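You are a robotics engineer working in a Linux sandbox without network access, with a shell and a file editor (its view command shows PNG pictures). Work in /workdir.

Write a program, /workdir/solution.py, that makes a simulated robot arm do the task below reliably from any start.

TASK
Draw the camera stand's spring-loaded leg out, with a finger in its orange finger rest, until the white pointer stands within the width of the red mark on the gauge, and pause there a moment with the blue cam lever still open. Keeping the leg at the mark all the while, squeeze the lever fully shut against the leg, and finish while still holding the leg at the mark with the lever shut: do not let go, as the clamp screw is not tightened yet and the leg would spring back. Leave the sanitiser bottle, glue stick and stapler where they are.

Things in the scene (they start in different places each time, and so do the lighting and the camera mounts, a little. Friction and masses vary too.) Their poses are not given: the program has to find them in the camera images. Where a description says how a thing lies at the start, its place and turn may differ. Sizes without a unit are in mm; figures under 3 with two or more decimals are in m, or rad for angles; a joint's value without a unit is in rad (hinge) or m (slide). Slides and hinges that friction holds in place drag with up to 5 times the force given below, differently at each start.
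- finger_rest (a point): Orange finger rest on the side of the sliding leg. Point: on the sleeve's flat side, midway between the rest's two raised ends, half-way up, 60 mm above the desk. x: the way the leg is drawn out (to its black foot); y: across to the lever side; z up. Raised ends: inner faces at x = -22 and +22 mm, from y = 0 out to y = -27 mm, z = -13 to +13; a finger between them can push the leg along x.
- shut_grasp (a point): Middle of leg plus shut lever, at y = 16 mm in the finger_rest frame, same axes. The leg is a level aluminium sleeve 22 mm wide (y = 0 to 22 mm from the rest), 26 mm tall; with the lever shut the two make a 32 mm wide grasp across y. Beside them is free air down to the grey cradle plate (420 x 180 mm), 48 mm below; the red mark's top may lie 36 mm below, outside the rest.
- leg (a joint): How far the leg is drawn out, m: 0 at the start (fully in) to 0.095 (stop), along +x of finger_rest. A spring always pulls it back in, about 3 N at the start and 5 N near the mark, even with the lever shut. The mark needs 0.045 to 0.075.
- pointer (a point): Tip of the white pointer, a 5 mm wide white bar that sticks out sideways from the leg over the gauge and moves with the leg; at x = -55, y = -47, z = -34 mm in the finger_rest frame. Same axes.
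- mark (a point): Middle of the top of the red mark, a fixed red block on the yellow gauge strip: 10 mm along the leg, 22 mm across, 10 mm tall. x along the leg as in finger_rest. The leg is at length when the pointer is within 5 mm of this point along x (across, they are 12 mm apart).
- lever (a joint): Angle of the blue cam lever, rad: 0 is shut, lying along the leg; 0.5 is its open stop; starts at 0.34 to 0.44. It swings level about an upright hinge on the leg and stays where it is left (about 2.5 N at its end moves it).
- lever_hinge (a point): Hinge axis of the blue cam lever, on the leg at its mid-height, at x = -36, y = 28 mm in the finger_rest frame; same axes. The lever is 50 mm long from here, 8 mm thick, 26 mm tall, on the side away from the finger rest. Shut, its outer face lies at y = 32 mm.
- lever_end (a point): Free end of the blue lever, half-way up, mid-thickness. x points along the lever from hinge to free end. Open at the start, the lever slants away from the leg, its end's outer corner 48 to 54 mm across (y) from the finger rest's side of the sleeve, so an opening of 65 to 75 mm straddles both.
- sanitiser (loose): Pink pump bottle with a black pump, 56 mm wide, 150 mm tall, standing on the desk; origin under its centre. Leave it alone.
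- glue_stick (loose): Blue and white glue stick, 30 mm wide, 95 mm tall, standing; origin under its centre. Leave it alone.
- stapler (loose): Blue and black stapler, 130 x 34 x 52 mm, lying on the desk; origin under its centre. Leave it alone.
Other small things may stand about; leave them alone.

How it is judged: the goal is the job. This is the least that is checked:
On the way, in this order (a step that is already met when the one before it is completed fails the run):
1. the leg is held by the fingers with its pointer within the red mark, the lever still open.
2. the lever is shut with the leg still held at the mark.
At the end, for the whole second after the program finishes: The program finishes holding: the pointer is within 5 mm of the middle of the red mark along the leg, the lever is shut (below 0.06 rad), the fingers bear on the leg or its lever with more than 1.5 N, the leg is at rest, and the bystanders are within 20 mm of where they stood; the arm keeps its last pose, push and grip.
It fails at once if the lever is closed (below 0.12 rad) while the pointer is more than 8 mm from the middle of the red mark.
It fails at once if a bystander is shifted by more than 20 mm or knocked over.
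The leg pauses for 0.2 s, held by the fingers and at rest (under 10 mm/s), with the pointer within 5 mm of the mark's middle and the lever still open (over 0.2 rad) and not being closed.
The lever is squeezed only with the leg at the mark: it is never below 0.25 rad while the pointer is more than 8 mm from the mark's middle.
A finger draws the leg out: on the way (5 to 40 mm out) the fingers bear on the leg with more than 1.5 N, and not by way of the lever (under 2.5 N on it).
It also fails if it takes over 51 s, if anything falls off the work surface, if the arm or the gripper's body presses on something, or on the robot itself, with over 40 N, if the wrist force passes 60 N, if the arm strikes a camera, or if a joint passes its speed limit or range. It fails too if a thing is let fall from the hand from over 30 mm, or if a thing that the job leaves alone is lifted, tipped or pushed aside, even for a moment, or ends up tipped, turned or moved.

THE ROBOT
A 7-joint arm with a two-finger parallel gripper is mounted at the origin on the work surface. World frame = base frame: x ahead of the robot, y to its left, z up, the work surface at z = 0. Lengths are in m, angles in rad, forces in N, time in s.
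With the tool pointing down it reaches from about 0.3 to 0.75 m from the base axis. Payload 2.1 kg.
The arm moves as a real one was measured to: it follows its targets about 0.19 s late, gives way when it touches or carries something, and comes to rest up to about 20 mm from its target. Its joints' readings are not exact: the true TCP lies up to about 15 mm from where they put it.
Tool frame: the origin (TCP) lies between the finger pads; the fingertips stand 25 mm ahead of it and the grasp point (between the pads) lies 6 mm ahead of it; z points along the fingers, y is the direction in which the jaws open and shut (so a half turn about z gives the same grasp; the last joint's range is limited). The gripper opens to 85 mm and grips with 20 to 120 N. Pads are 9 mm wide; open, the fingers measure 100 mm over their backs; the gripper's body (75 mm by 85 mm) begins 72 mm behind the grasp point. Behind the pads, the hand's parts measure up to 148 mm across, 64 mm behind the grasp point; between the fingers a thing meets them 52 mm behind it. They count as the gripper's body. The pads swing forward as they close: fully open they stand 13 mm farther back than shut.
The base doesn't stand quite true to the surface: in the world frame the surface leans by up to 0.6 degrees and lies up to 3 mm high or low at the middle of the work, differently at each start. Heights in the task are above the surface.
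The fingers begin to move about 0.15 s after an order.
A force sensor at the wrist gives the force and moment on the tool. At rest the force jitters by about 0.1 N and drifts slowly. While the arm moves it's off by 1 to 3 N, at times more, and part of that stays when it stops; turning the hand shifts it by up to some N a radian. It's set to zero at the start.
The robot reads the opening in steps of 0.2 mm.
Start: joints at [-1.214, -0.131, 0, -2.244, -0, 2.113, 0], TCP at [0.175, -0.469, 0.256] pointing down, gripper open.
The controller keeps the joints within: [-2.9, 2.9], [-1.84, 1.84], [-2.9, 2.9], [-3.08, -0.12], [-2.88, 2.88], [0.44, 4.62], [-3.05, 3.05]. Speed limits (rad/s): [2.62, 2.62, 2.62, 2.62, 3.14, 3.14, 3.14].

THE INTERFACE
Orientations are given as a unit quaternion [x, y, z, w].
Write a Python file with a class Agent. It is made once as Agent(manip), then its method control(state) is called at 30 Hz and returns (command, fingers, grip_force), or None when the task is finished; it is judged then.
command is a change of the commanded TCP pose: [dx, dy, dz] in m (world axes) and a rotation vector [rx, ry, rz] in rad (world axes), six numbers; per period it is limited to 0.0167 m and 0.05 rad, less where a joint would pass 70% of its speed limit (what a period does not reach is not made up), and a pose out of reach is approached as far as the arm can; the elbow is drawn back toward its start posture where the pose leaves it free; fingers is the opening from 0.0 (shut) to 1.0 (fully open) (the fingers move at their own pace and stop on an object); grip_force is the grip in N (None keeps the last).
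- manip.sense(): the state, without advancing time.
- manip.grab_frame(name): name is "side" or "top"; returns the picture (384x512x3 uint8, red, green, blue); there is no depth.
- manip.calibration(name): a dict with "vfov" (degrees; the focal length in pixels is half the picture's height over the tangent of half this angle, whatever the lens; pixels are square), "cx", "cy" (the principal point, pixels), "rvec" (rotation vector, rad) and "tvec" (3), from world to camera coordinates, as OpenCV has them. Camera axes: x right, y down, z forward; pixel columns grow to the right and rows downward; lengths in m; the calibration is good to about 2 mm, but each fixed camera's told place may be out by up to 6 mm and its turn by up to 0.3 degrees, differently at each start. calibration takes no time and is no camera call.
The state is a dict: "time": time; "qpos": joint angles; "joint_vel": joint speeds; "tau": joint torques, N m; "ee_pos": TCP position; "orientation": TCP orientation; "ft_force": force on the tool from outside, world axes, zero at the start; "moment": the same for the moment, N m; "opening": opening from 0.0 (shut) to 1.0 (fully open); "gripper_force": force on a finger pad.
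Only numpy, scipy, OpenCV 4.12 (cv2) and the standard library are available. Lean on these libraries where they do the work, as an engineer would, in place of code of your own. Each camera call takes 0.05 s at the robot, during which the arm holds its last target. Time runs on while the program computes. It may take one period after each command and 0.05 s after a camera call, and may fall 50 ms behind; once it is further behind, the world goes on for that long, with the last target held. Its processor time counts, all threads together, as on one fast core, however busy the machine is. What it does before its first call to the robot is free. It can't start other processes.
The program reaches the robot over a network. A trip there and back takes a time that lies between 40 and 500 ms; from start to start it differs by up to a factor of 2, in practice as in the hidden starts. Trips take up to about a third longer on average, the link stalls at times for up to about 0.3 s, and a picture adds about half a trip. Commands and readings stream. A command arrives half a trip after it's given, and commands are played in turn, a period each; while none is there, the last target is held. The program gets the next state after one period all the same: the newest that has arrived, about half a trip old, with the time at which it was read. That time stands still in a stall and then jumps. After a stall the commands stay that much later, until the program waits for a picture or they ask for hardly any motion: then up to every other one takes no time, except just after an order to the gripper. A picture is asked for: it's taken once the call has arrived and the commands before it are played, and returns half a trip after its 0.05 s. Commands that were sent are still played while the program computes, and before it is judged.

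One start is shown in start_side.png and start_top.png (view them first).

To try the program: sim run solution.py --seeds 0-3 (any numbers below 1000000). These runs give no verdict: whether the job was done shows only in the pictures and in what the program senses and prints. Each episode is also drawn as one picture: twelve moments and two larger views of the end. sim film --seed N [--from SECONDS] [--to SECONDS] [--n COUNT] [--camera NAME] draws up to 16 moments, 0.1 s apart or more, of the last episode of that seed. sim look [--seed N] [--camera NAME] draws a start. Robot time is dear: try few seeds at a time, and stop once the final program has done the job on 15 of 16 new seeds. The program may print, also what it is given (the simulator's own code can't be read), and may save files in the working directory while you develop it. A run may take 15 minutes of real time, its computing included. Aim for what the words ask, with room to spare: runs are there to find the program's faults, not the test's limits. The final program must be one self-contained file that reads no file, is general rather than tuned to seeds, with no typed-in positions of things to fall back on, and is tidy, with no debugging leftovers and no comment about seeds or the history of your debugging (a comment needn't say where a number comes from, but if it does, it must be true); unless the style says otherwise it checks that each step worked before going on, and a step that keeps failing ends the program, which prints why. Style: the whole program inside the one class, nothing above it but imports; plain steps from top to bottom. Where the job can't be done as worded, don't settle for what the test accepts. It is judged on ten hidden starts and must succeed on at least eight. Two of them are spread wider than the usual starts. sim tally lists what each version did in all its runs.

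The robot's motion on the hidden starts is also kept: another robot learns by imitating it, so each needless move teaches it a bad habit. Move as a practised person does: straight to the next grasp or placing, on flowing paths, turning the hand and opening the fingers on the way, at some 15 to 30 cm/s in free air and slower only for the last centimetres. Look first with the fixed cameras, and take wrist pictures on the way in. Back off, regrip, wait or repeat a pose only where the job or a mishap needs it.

View /workdir/start_side.png

View /workdir/start_top.png

```bash
cd /workdir; ls -la; sim --help; sim run --help; sim look --help; sim film --help; nproc; python3 -c "import cv2,scipy;print(cv2.__version__,scipy.__version__)"
```

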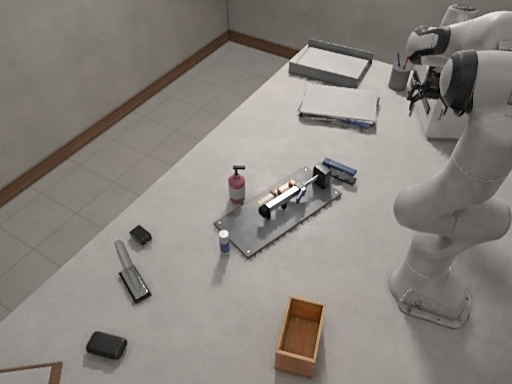

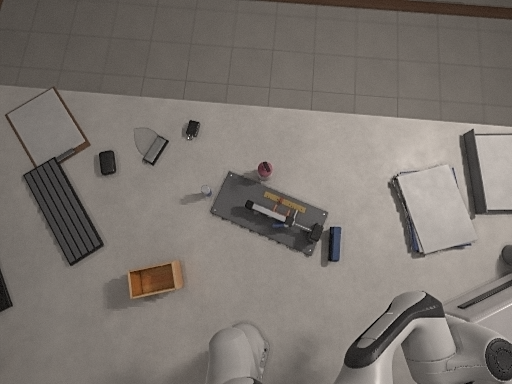

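```text
total 508
drwxr-xr-x  3 agent agent   4096 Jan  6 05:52 .
drwxr-xr-x 23 root  root    4096 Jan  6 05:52 ..
drwxr-xr-x  2 agent agent   4096 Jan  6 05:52 pics
-rw-r--r--  1 agent agent 246666 Jan  1  1970 start_side.png
-rw-r--r--  1 agent agent 258002 Jan  1  1970 start_top.png
usage: sim [-h] {run,look,film,tally} ...

positional arguments:
  {run,look,film,tally}

options:
  -h, --help            show this help message and exit
usage: sim run [-h] [--seeds SEEDS] [--film] program

positional arguments:
  program

options:
  -h, --help     show this help message and exit
  --seeds SEEDS
  --film
usage: sim look [-h] [--seed SEED] [--camera CAMERA]

options:
  -h, --help       show this help message and exit
  --seed SEED
  --camera CAMERA
usage: sim film [-h] [--seed SEED] [--from START] [--to STOP] [--n N]
                [--camera CAMERA]

options:
  -h, --help       show this help message and exit
  --seed SEED
  --from START
  --to STOP
  --n N
  --camera CAMERA
4
4.12.0 1.16.1
```

```bash
cd /workdir; python3 -c "
import cv2,numpy as np
a=cv2.imread('start_side.png')[140:270,200:370];b=cv2.imread('start_top.png')[145:275,185:355]
cv2.imwrite('z.png',np.vstack([cv2.resize(x,None,fx=6,fy=6,interpolation=cv2.INTER_CUBIC) for x in (a,b)]))"
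sim look --seed 1; sim look --seed 2 --camera top; ls pics; sim tally
```

View /workdir/z.png

```text
picture: /workdir/pics/look_1.png
picture: /workdir/pics/look_2.png
look_1.png
look_2.png
no runs yet
```

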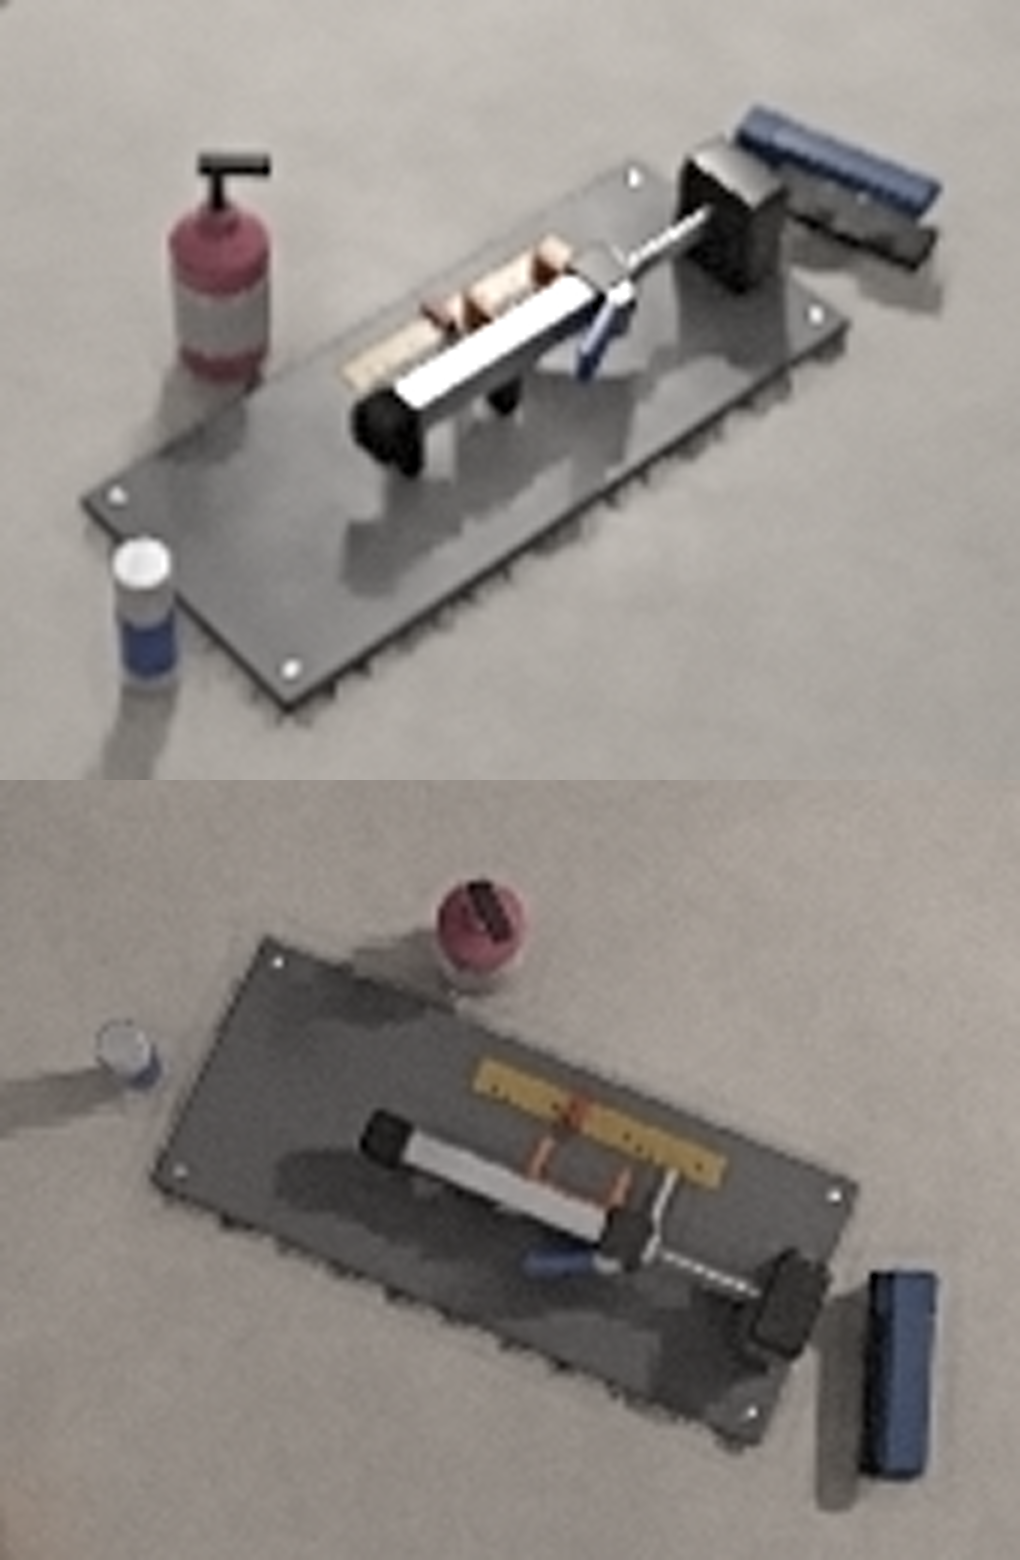

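View /workdir/pics/look_1.png

View /workdir/pics/look_2.png

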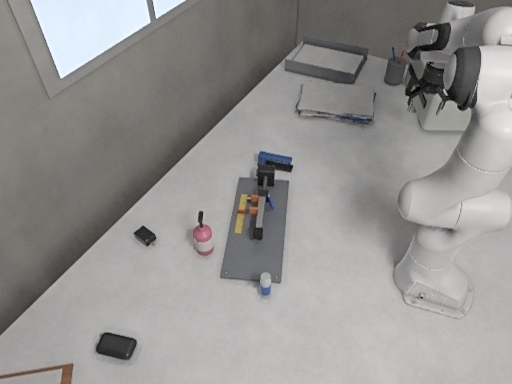

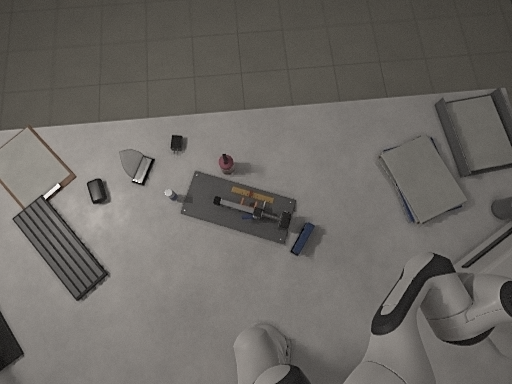

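```bash
cd /workdir; mkdir -p data; cat > capture.py <<'E'
import numpy as np, pickle, os, time
class Agent:
    def __init__(s, m): s.m=m
    def control(s, st):
        d={'st':st,'cal':{n:s.m.calibration(n) for n in('top','side')},'t':[]}
        for n in('top','side'):
            d[n]=s.m.grab_frame(n); d['t'].append(s.m.sense()['time'])
        k=len([f for f in os.listdir('/workdir/data') if f.startswith('cap')])
        pickle.dump(d,open('/workdir/data/cap_%d.pkl'%time.time_ns(),'wb'))
        print(st if k==0 else '',d['cal'],d['t'])
        return None
E
time sim run capture.py --seeds 0-7; ls data pics
```

```text
seed 0: ran (2.04 s)
  peaks (forces smoothed over 0.04 s; joint_speed as a share of its limit): {'wrist_N': 0.04, 'joint_speed': 0.0}
  printed:
     {'top': {'vfov': 63.7483808502611, 'cx': 254.41308992629857, 'cy': 189.27330398446855, 'rvec': array([ 2.07135657, -2.12345179,  0.23653312]), 'tvec': array([-0.00598799,  0.56006352,  1.08185428])}, 'side': {'vfov': 47.314473087135006, 'cx': 253.65548594007672, 'cy': 193.97442132568275, 'rvec': array([ 0.77296905, -2.64329169,  1.0464609 ]), 'tvec': array([0.46138206, 0.27601149, 1.26418194])}} [0.2583, 0.625]
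seed 1: ran (1.98 s)
  peaks (forces smoothed over 0.04 s; joint_speed as a share of its limit): {'wrist_N': 0.05, 'joint_speed': 0.0}
  printed:
     {'top': {'vfov': 63.7483808502611, 'cx': 254.41308992629857, 'cy': 189.27330398446855, 'rvec': array([ 2.05621328, -2.13893144,  0.23652983]), 'tvec': array([0.01750752, 0.55609867, 1.10375245])}, 'side': {'vfov': 47.314473087135006, 'cx': 253.65548594007672, 'cy': 193.97442132568275, 'rvec': array([ 0.71927058, -2.65815408,  1.03903747]), 'tvec': array([0.47644226, 0.25143819, 1.28694139])}} [0.25, 0.55]
seed 2: ran (2.02 s)
  peaks (forces smoothed over 0.04 s; joint_speed as a share of its limit): {'wrist_N': 0.04, 'joint_speed': 0.0}
  printed:
    {'time': 0.0, 'qpos': array([-1.21395724e+00, -1.27311450e-01,  2.33297406e-05, -2.24295552e+00,
           -2.28007833e-05,  2.11268763e+00,  6.91374425e-06]), 'joint_vel': array([ 0.00169902,  0.00071593,  0.00196385, -0.00237688,  0.0014615 ,
            0.00079474,  0.00017009]), 'tau': array([ -0.15832429, -26.83212432,  -0.289696  ,  23.38130326,
             0.69510456,   2.47835894,  -0.06105348]), 'ee_pos': array([ 0.17468453, -0.46855628,  0.2547644 ]), 'orientation': array([ 0.82138222, -0.57037625, -0.0012206 , -0.00083391]), 'ft_force': array([0., 0., 0.]), 'moment': array([ 0.00080127,  0.0041803 , -0.00227675]), 'gripper_force': 0.0, 'opening': 1.0003747072599531} {'top': {'vfov': 63.7483808502611, 'cx': 254.41308992629857, 'cy': 189.27330398446855, 'rvec': array([ 1.99717808, -2.19728316,  0.25535638]), 'tvec': array([0.03602723, 0.56140191, 1.10294281])}, 'side': {'vfov': 47.314473087135006, 'cx': 253.65548594007672, 'cy': 193.97442132568275, 'rvec': array([ 0.75685457, -2.63933657,  1.03798791]), 'tvec': array([0.47720588, 0.27915119, 1.29717277])}} [0.2833, 0.625]
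seed 3: ran (2.09 s)
  peaks (forces smoothed over 0.04 s; joint_speed as a share of its limit): {'wrist_N': 0.07, 'joint_speed': 0.0}
  printed:
     {'top': {'vfov': 63.7483808502611, 'cx': 254.41308992629857, 'cy': 189.27330398446855, 'rvec': array([ 2.20017396, -2.01063609,  0.22147155]), 'tvec': array([-0.04196581,  0.53861304,  1.11167448])}, 'side': {'vfov': 47.314473087135006, 'cx': 253.65548594007672, 'cy': 193.97442132568275, 'rvec': array([ 0.73948967, -2.6226345 ,  1.08422792]), 'tvec': array([0.45130126, 0.27318793, 1.27483893])}} [0.2917, 0.6583]
seed 4: ran (2.45 s)
  peaks (forces smoothed over 0.04 s; joint_speed as a share of its limit): {'wrist_N': 0.06, 'joint_speed': 0.0}
  printed:
     {'top': {'vfov': 63.7483808502611, 'cx': 254.41308992629857, 'cy': 189.27330398446855, 'rvec': array([ 2.18059306, -2.00891584,  0.24035588]), 'tvec': array([-0.0462125 ,  0.55706384,  1.10848648])}, 'side': {'vfov': 47.314473087135006, 'cx': 253.65548594007672, 'cy': 193.97442132568275, 'rvec': array([ 0.72601804, -2.68194834,  1.03259129]), 'tvec': array([0.4516465 , 0.26720184, 1.29038145])}} [0.375, 1.0083]
seed 5: ran (2.56 s)
  peaks (forces smoothed over 0.04 s; joint_speed as a share of its limit): {'wrist_N': 0.05, 'joint_speed': 0.0}
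  printed:
     {'top': {'vfov': 63.7483808502611, 'cx': 254.41308992629857, 'cy': 189.27330398446855, 'rvec': array([ 1.99297999, -2.2048327 ,  0.2382614 ]), 'tvec': array([0.03915954, 0.54907296, 1.09400069])}, 'side': {'vfov': 47.314473087135006, 'cx': 253.65548594007672, 'cy': 193.97442132568275, 'rvec': array([ 0.71055738, -2.63885679,  1.03919662]), 'tvec': array([0.46954529, 0.26474436, 1.28446235])}} [0.5167, 1.0833]
seed 6: ran (2.19 s)
  peaks (forces smoothed over 0.04 s; joint_speed as a share of its limit): {'wrist_N': 0.05, 'joint_speed': 0.0}
  printed:
     {'top': {'vfov': 63.7483808502611, 'cx': 254.41308992629857, 'cy': 189.27330398446855, 'rvec': array([ 2.13915354, -2.08730607,  0.22131282]), 'tvec': array([-0.03473474,  0.56468467,  1.10419128])}, 'side': {'vfov': 47.314473087135006, 'cx': 253.65548594007672, 'cy': 193.97442132568275, 'rvec': array([ 0.76416942, -2.65232165,  1.06610993]), 'tvec': array([0.44929673, 0.29377861, 1.27957518])}} [0.2833, 0.7667]
seed 7: ran (2.38 s)
  peaks (forces smoothed over 0.04 s; joint_speed as a share of its limit): {'wrist_N': 0.04, 'joint_speed': 0.0}
  printed:
     {'top': {'vfov': 63.7483808502611, 'cx': 254.41308992629857, 'cy': 189.27330398446855, 'rvec': array([ 2.18713631, -1.97527241,  0.24674652]), 'tvec': array([-0.05186364,  0.55124031,  1.08088054])}, 'side': {'vfov': 47.314473087135006, 'cx': 253.65548594007672, 'cy': 193.97442132568275, 'rvec': array([ 0.72458654, -2.65029662,  1.00141203]), 'tvec': array([0.46590553, 0.2389774 , 1.28118493])}} [0.4083, 0.9167]
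8 run
data:
cap_1799214821449657180.pkl
cap_1799214821708425831.pkl
cap_1799214822382673479.pkl
cap_1799214822953215167.pkl
cap_1799214826722534032.pkl
cap_1799214827002973523.pkl
cap_1799214827082109372.pkl
cap_1799214827913593630.pkl

pics:
look_1.png
look_2.png

real	0m10.520s
user	0m0.021s
sys	0m0.012s
```

```bash
cd /workdir; cat > util.py <<'E'
import numpy as np,cv2,pickle,glob
def caps(p='data/cap_*'): return [pickle.load(open(f,'rb')) for f in sorted(glob.glob(p))]
def K(c):
    f=192/np.tan(np.radians(c['vfov'])/2); return np.array([[f,0,c['cx']],[0,f,c['cy']],[0,0,1]])
def proj(c,P):
    R=cv2.Rodrigues(np.array(c['rvec']))[0]; q=(np.asarray(P,float)@R.T+c['tvec'])@K(c).T; return q[...,:2]/q[...,2:]
def campos(c):
    R=cv2.Rodrigues(np.array(c['rvec']))[0]; return -R.T@c['tvec']
def ortho(im,c,z,x0=.25,x1=.8,y0=-.35,y1=.35,r=.0015):
    X,Y=np.meshgrid(np.arange(x1,x0,-r),np.arange(y1,y0,-r),indexing='ij')
    uv=proj(c,np.stack([X,Y,X*0+z],-1)).astype('f4'); return cv2.remap(im,uv[...,0],uv[...,1],cv2.INTER_CUBIC)
E
python3 -c "
from util import *
C=caps()
for d in C: print(campos(d['cal']['top']),campos(d['cal']['side']))
r=[np.hstack([ortho(d[n],d['cal'][n],.012) for n in('top','side')]) for d in C]
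cv2.imwrite('z.png',np.hstack([np.vstack(r[:4]),np.vstack(r[4:])])[...,::-1])"
```

View /workdir/z.png

```text
[0.29037637 0.00332886 1.20358772] [0.03929146 0.82777711 1.14085463]
[ 0.29100772 -0.00461483  1.20129719] [0.05426634 0.83235727 1.11833495]
[ 0.29358468 -0.00857859  1.20059141] [0.01409228 0.83810849 1.09585324]
[ 0.29877489 -0.0224179   1.18082458] [0.04564278 0.81126413 1.10769083]
[ 0.2912383  -0.00365414  1.18954571] [0.02825343 0.81878214 1.12658929]
[ 0.28920403 -0.01624933  1.20718473] [0.06730464 0.8065994  1.13372535]
[ 0.3267011  -0.02150602  1.19671113] [0.05356879 0.81603455 1.12102812]
[ 0.27231765 -0.02430923  1.1832627 ] [0.02175027 0.80403278 1.12635305]
```

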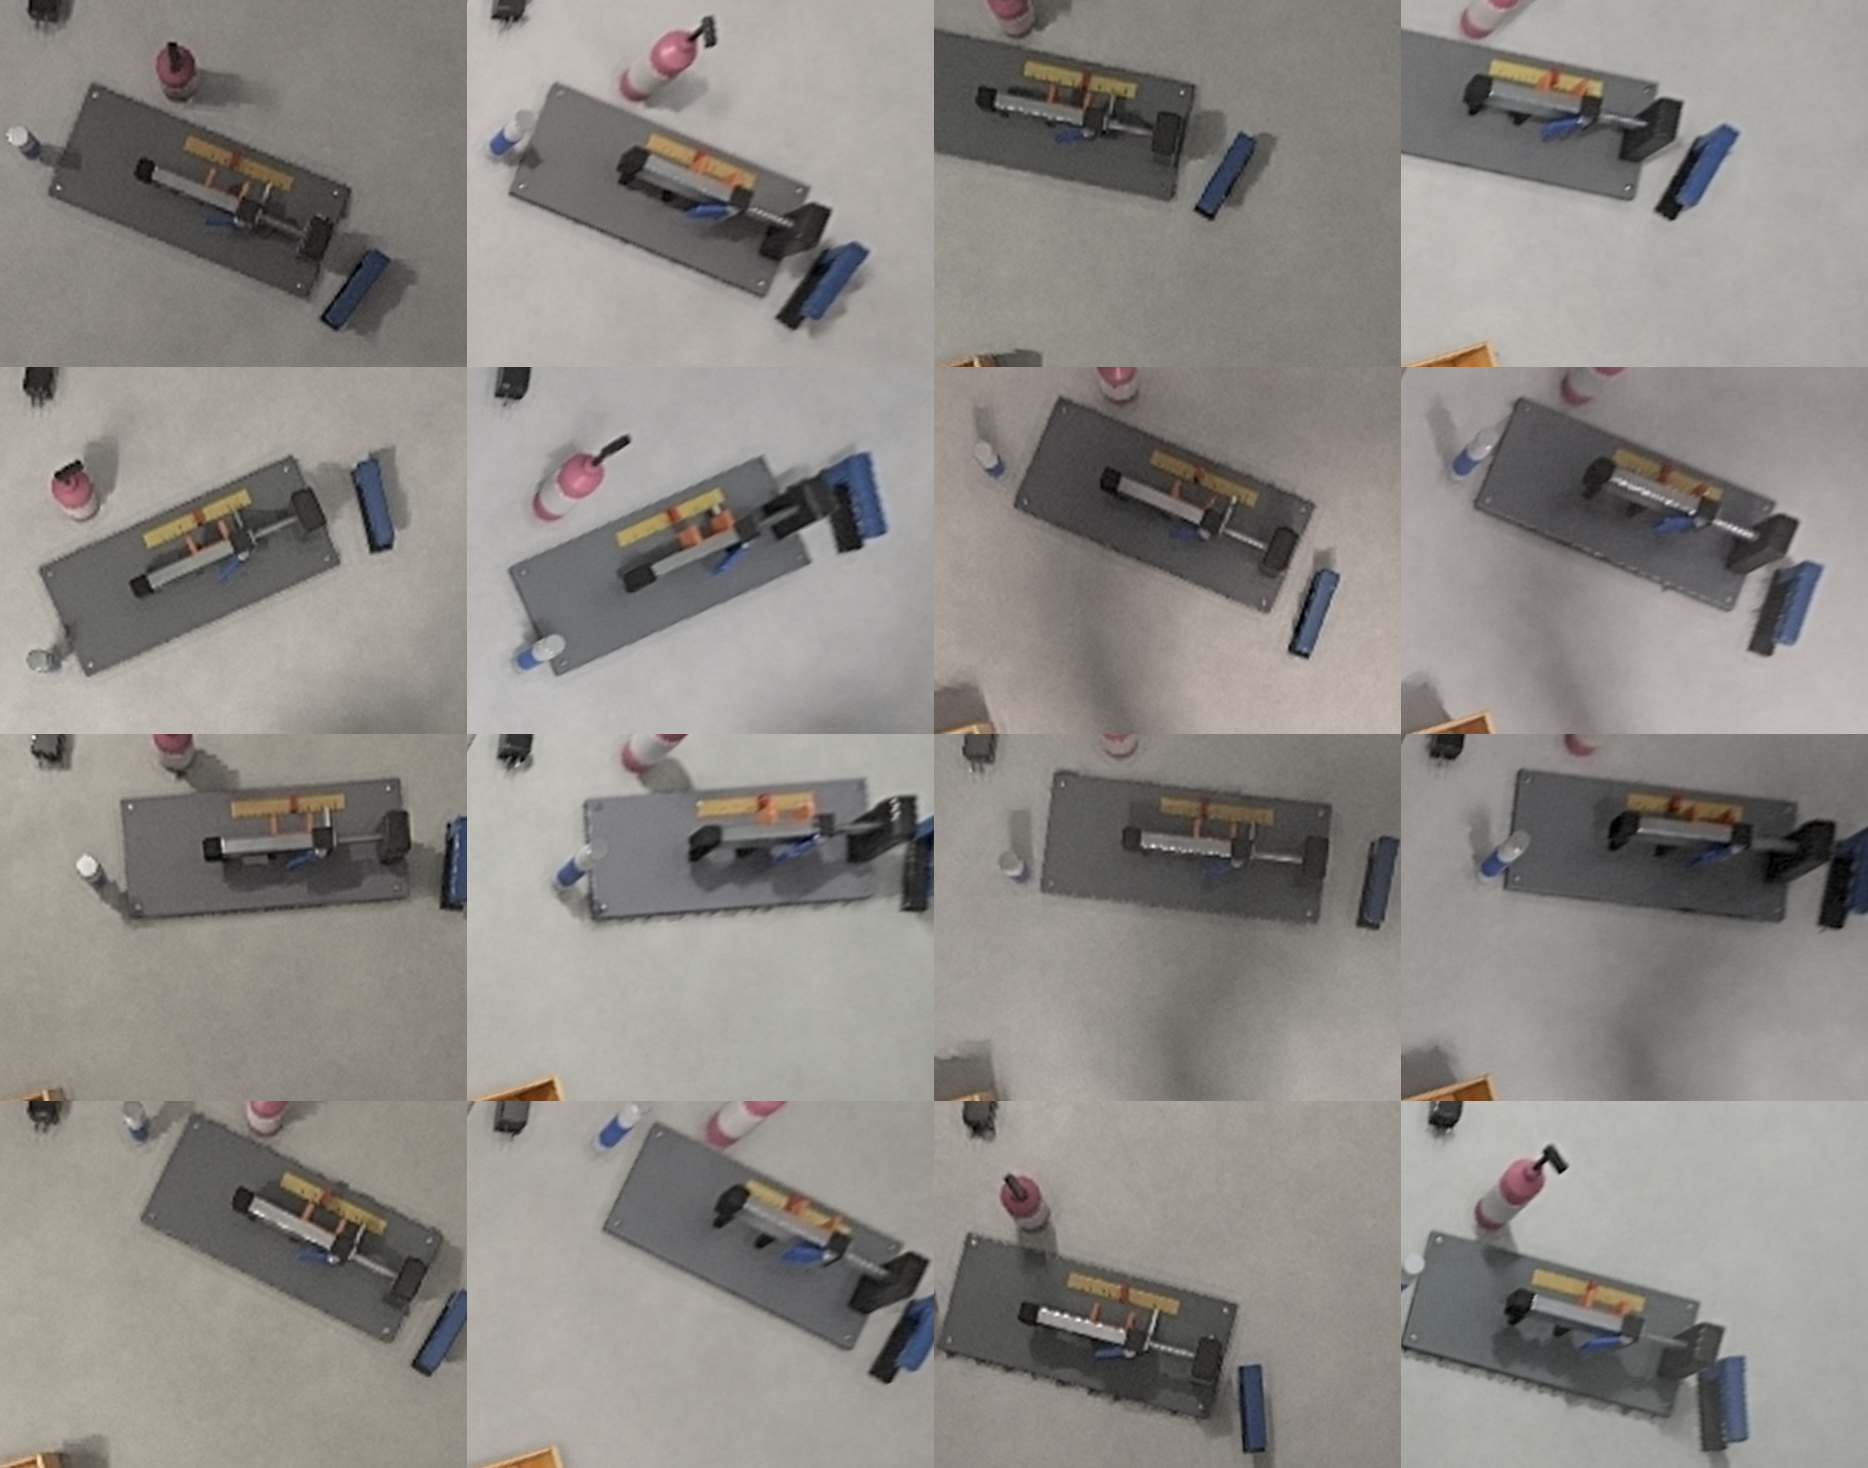

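```bash
cd /workdir; cat > a1.py <<'E'
from util import *
from scipy import ndimage as ni, optimize as op
C=caps()
def rect(im,c,pose,z,xs,ys):
    x,y,a=pose; X,Y=np.meshgrid(xs,ys)
    P=np.stack([x+X*np.cos(a)-Y*np.sin(a),y+X*np.sin(a)+Y*np.cos(a),X*0+z],-1)
    uv=proj(c,P).astype('f4'); return cv2.remap(im,uv[...,0],uv[...,1],cv2.INTER_CUBIC)
def coarse(d):
    xs=np.arange(.3,.85,.002);ys=np.arange(-.35,.35,.002)
    o=rect(d['top'].astype('f4'),d['cal']['top'],(0,0,0),.014,xs,ys)
    yel=(o[...,0]-o[...,2])/(o.sum(-1)+30); g=(o[...,1]-o[...,2])/(o.sum(-1)+30)
    m=cv2.morphologyEx((g>.1).astype('u1'),cv2.MORPH_CLOSE,np.ones((11,11)))
    n,l=cv2.connectedComponents(m);best=None
    for i in range(1,n):
        p=np.argwhere(l==i)[:,::-1]*.002+[.3,-.35]
        if len(p)<100: continue
        w,v=np.linalg.eigh(np.cov(p.T));s=np.sqrt(12*w)
        e=abs(s[1]-.165)+abs(s[0]-.022)
        if best is None or e<best[0]: best=(e,p.mean(0),v[:,1]*np.sign(v[1,1]),s)
    print(best)
    return (*best[1],np.arctan2(best[2][1],best[2][0]))
if __name__=='__main__':
  out=[]
  for d in C:
    p=coarse(d)
    out.append(rect(d['top'],d['cal']['top'],p,.014,np.arange(-.2,.27,.0005),np.arange(.17,-.05,-.0005)))
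  cv2.imwrite('z.png',np.hstack([np.vstack(out[:4]),np.vstack(out[4:])])[...,::-1])
E
python3 a1.py
```

View /workdir/z.png

```text
(np.float64(0.12005521174919963), array([ 0.53723636, -0.04943636]), array([0.42472815, 0.90532094]), array([0.00931813, 0.05762666]))
(np.float64(0.011329368629230889), array([0.57173675, 0.05358684]), array([-0.39303447,  0.91952374]), array([0.01632878, 0.15934185]))
(np.float64(0.13045794470047734), array([ 0.69386667, -0.13071667]), array([-0.13194337,  0.99125726]), array([0.0107387 , 0.04580336]))
(np.float64(0.016372665095896174), array([ 0.63967528, -0.15429889]), array([0.4584494 , 0.88872051]), array([0.01902616, 0.15160118]))
(np.float64(0.016614024095452373), array([0.67847635, 0.13383034]), array([0.21701517, 0.97616823]), array([0.01866575, 0.15172022]))
None
Traceback (most recent call last):
  File "/workdir/a1.py", line 25, in <module>
    p=coarse(d)
  File "/workdir/a1.py", line 21, in coarse
    return (*best[1],np.arctan2(best[2][1],best[2][0]))
             ~~~~^^^
TypeError: 'NoneType' object is not subscriptable
```

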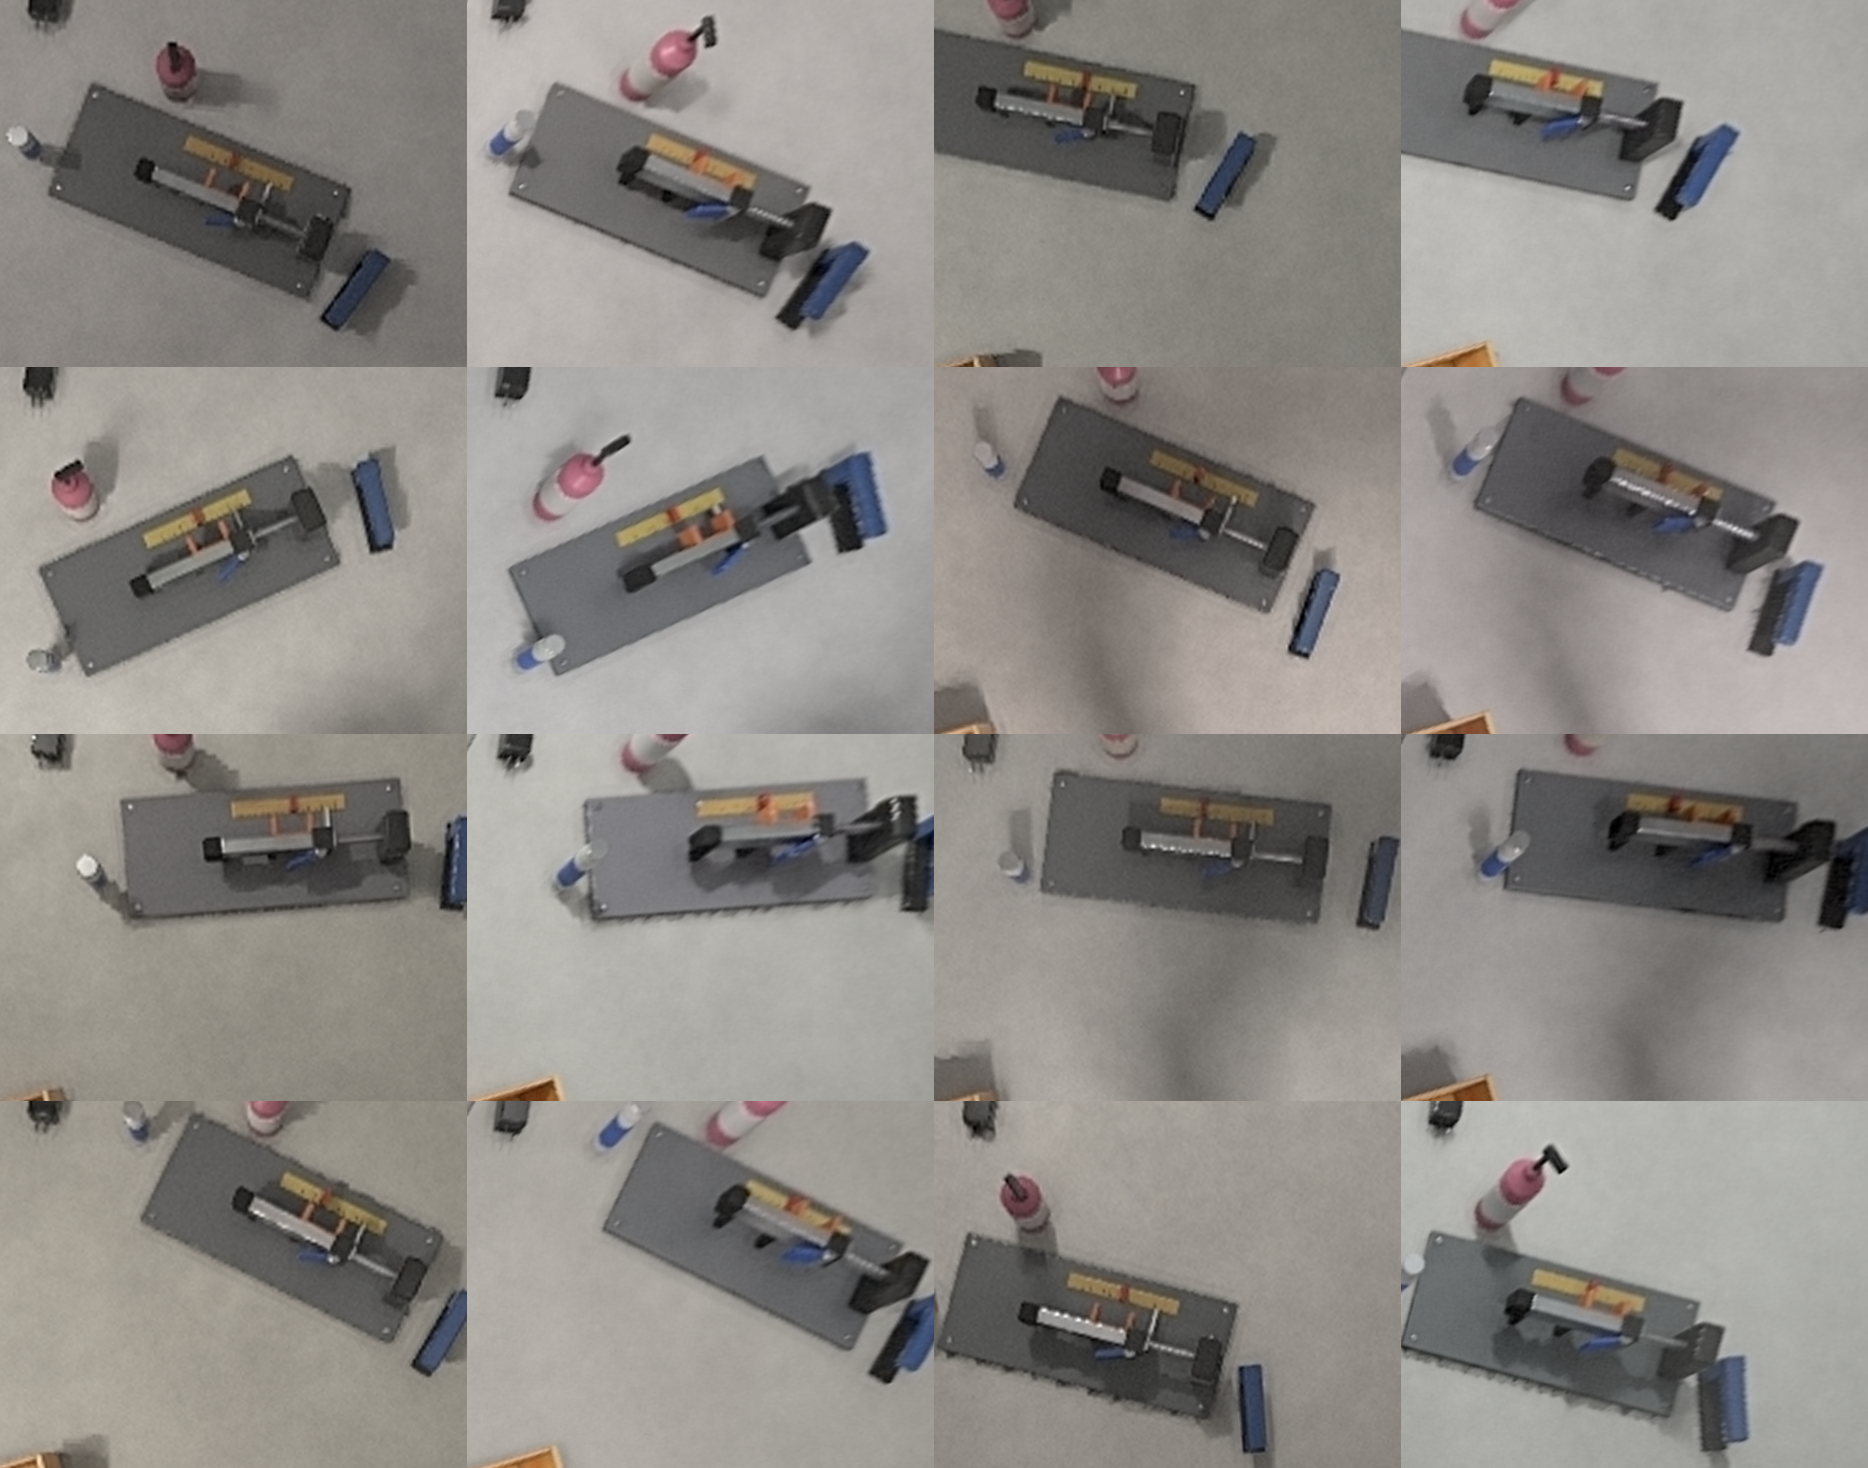

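```bash
cd /workdir; cat > a1.py <<'E'
from util import *
from scipy import ndimage as ni, optimize as op
import time
C=caps()
def rect(im,c,pose,z,xs,ys):
    x,y,a=pose; X,Y=np.meshgrid(xs,ys)
    P=np.stack([x+X*np.cos(a)-Y*np.sin(a),y+X*np.sin(a)+Y*np.cos(a),X*0+z],-1)
    uv=proj(c,P).astype('f4'); return cv2.remap(im,uv[...,0],uv[...,1],cv2.INTER_CUBIC)
def coarse(d):
    r=.004
    xs=np.arange(.2,.95,r);ys=np.arange(-.5,.5,r)
    o=rect(d['top'].astype('f4'),d['cal']['top'],(0,0,0),.014,xs,ys)
    yel=np.clip((o[...,0]-o[...,2])/(o.sum(-1)+30),-.05,.2)
    X,Y=np.meshgrid(*[np.arange(-28,29)*r]*2);best=[]
    for a in np.radians(np.arange(0,180,4)):
        u=X*np.cos(a)+Y*np.sin(a);v=-X*np.sin(a)+Y*np.cos(a)
        box=lambda l,w:np.clip((l-abs(u))/r+.5,0,1)*np.clip((w-abs(v))/r+.5,0,1)
        i=box(.083,.011);e=box(.105,.027)-i
        s=cv2.filter2D(yel,-1,(i/i.sum()-e/e.sum()).astype('f4'))
        _,m,_,l=cv2.minMaxLoc(s);best.append((m,xs[l[0]],ys[l[1]],a))
    b=max(best);return b[1:]
def strip(d,p):
    xs=np.arange(-.1,.1,.001);ys=np.arange(-.025,.015,.001)
    def f(p):
        o=rect(d['top'].astype('f4'),d['cal']['top'],p[:3],.014,xs,ys)
        y=o[...,0]+o[...,1]-2*o[...,2]
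        from scipy.special import erf
        s=lambda t,h:(erf((h-t)/.004)+erf((h+t)/.004))/2
        t=s(xs[None],p[3])*s(ys[:,None],p[4]);A=np.c_[t.ravel(),np.ones(t.size)]
        return A@np.linalg.lstsq(A,y.ravel(),rcond=None)[0]-y.ravel()
    r=op.minimize(lambda q:(f(np.r_[p,.083,.011]+q*[.001,.001,.01,.001,.001])**2).mean(),np.zeros(5),method='Powell')
    return np.r_[p,.083,.011]+r.x*[.001,.001,.01,.001,.001]
if __name__=='__main__':
  out=[];ps=[]
  for d in C:
    p=strip(d,coarse(d));print(p.round(4));ps.append(p)
    out.append(rect(d['top'],d['cal']['top'],p[:3],.014,np.arange(-.2,.27,.0005),np.arange(.17,-.05,-.0005)))
  np.save('ps.npy',ps)
  cv2.imwrite('z.png',np.hstack([np.vstack(out[:4]),np.vstack(out[4:])])[...,::-1])
E
python3 a1.py
```

View /workdir/z.png

```text
[ 0.5559 -0.0075  1.1858  0.0844  0.0121]
[0.5734 0.0558 1.9914 0.0839 0.0121]
[ 0.6934 -0.0813  1.6517  0.0836  0.0122]
[ 0.6475 -0.1491  1.1118  0.0837  0.0123]
[0.6812 0.1312 1.3628 0.0838 0.0122]
[ 0.6338 -0.0554  1.1746  0.0842  0.0121]
[ 0.6854 -0.0733  1.4543  0.0843  0.0122]
[0.5117 0.0664 1.3139 0.084  0.0118]
```

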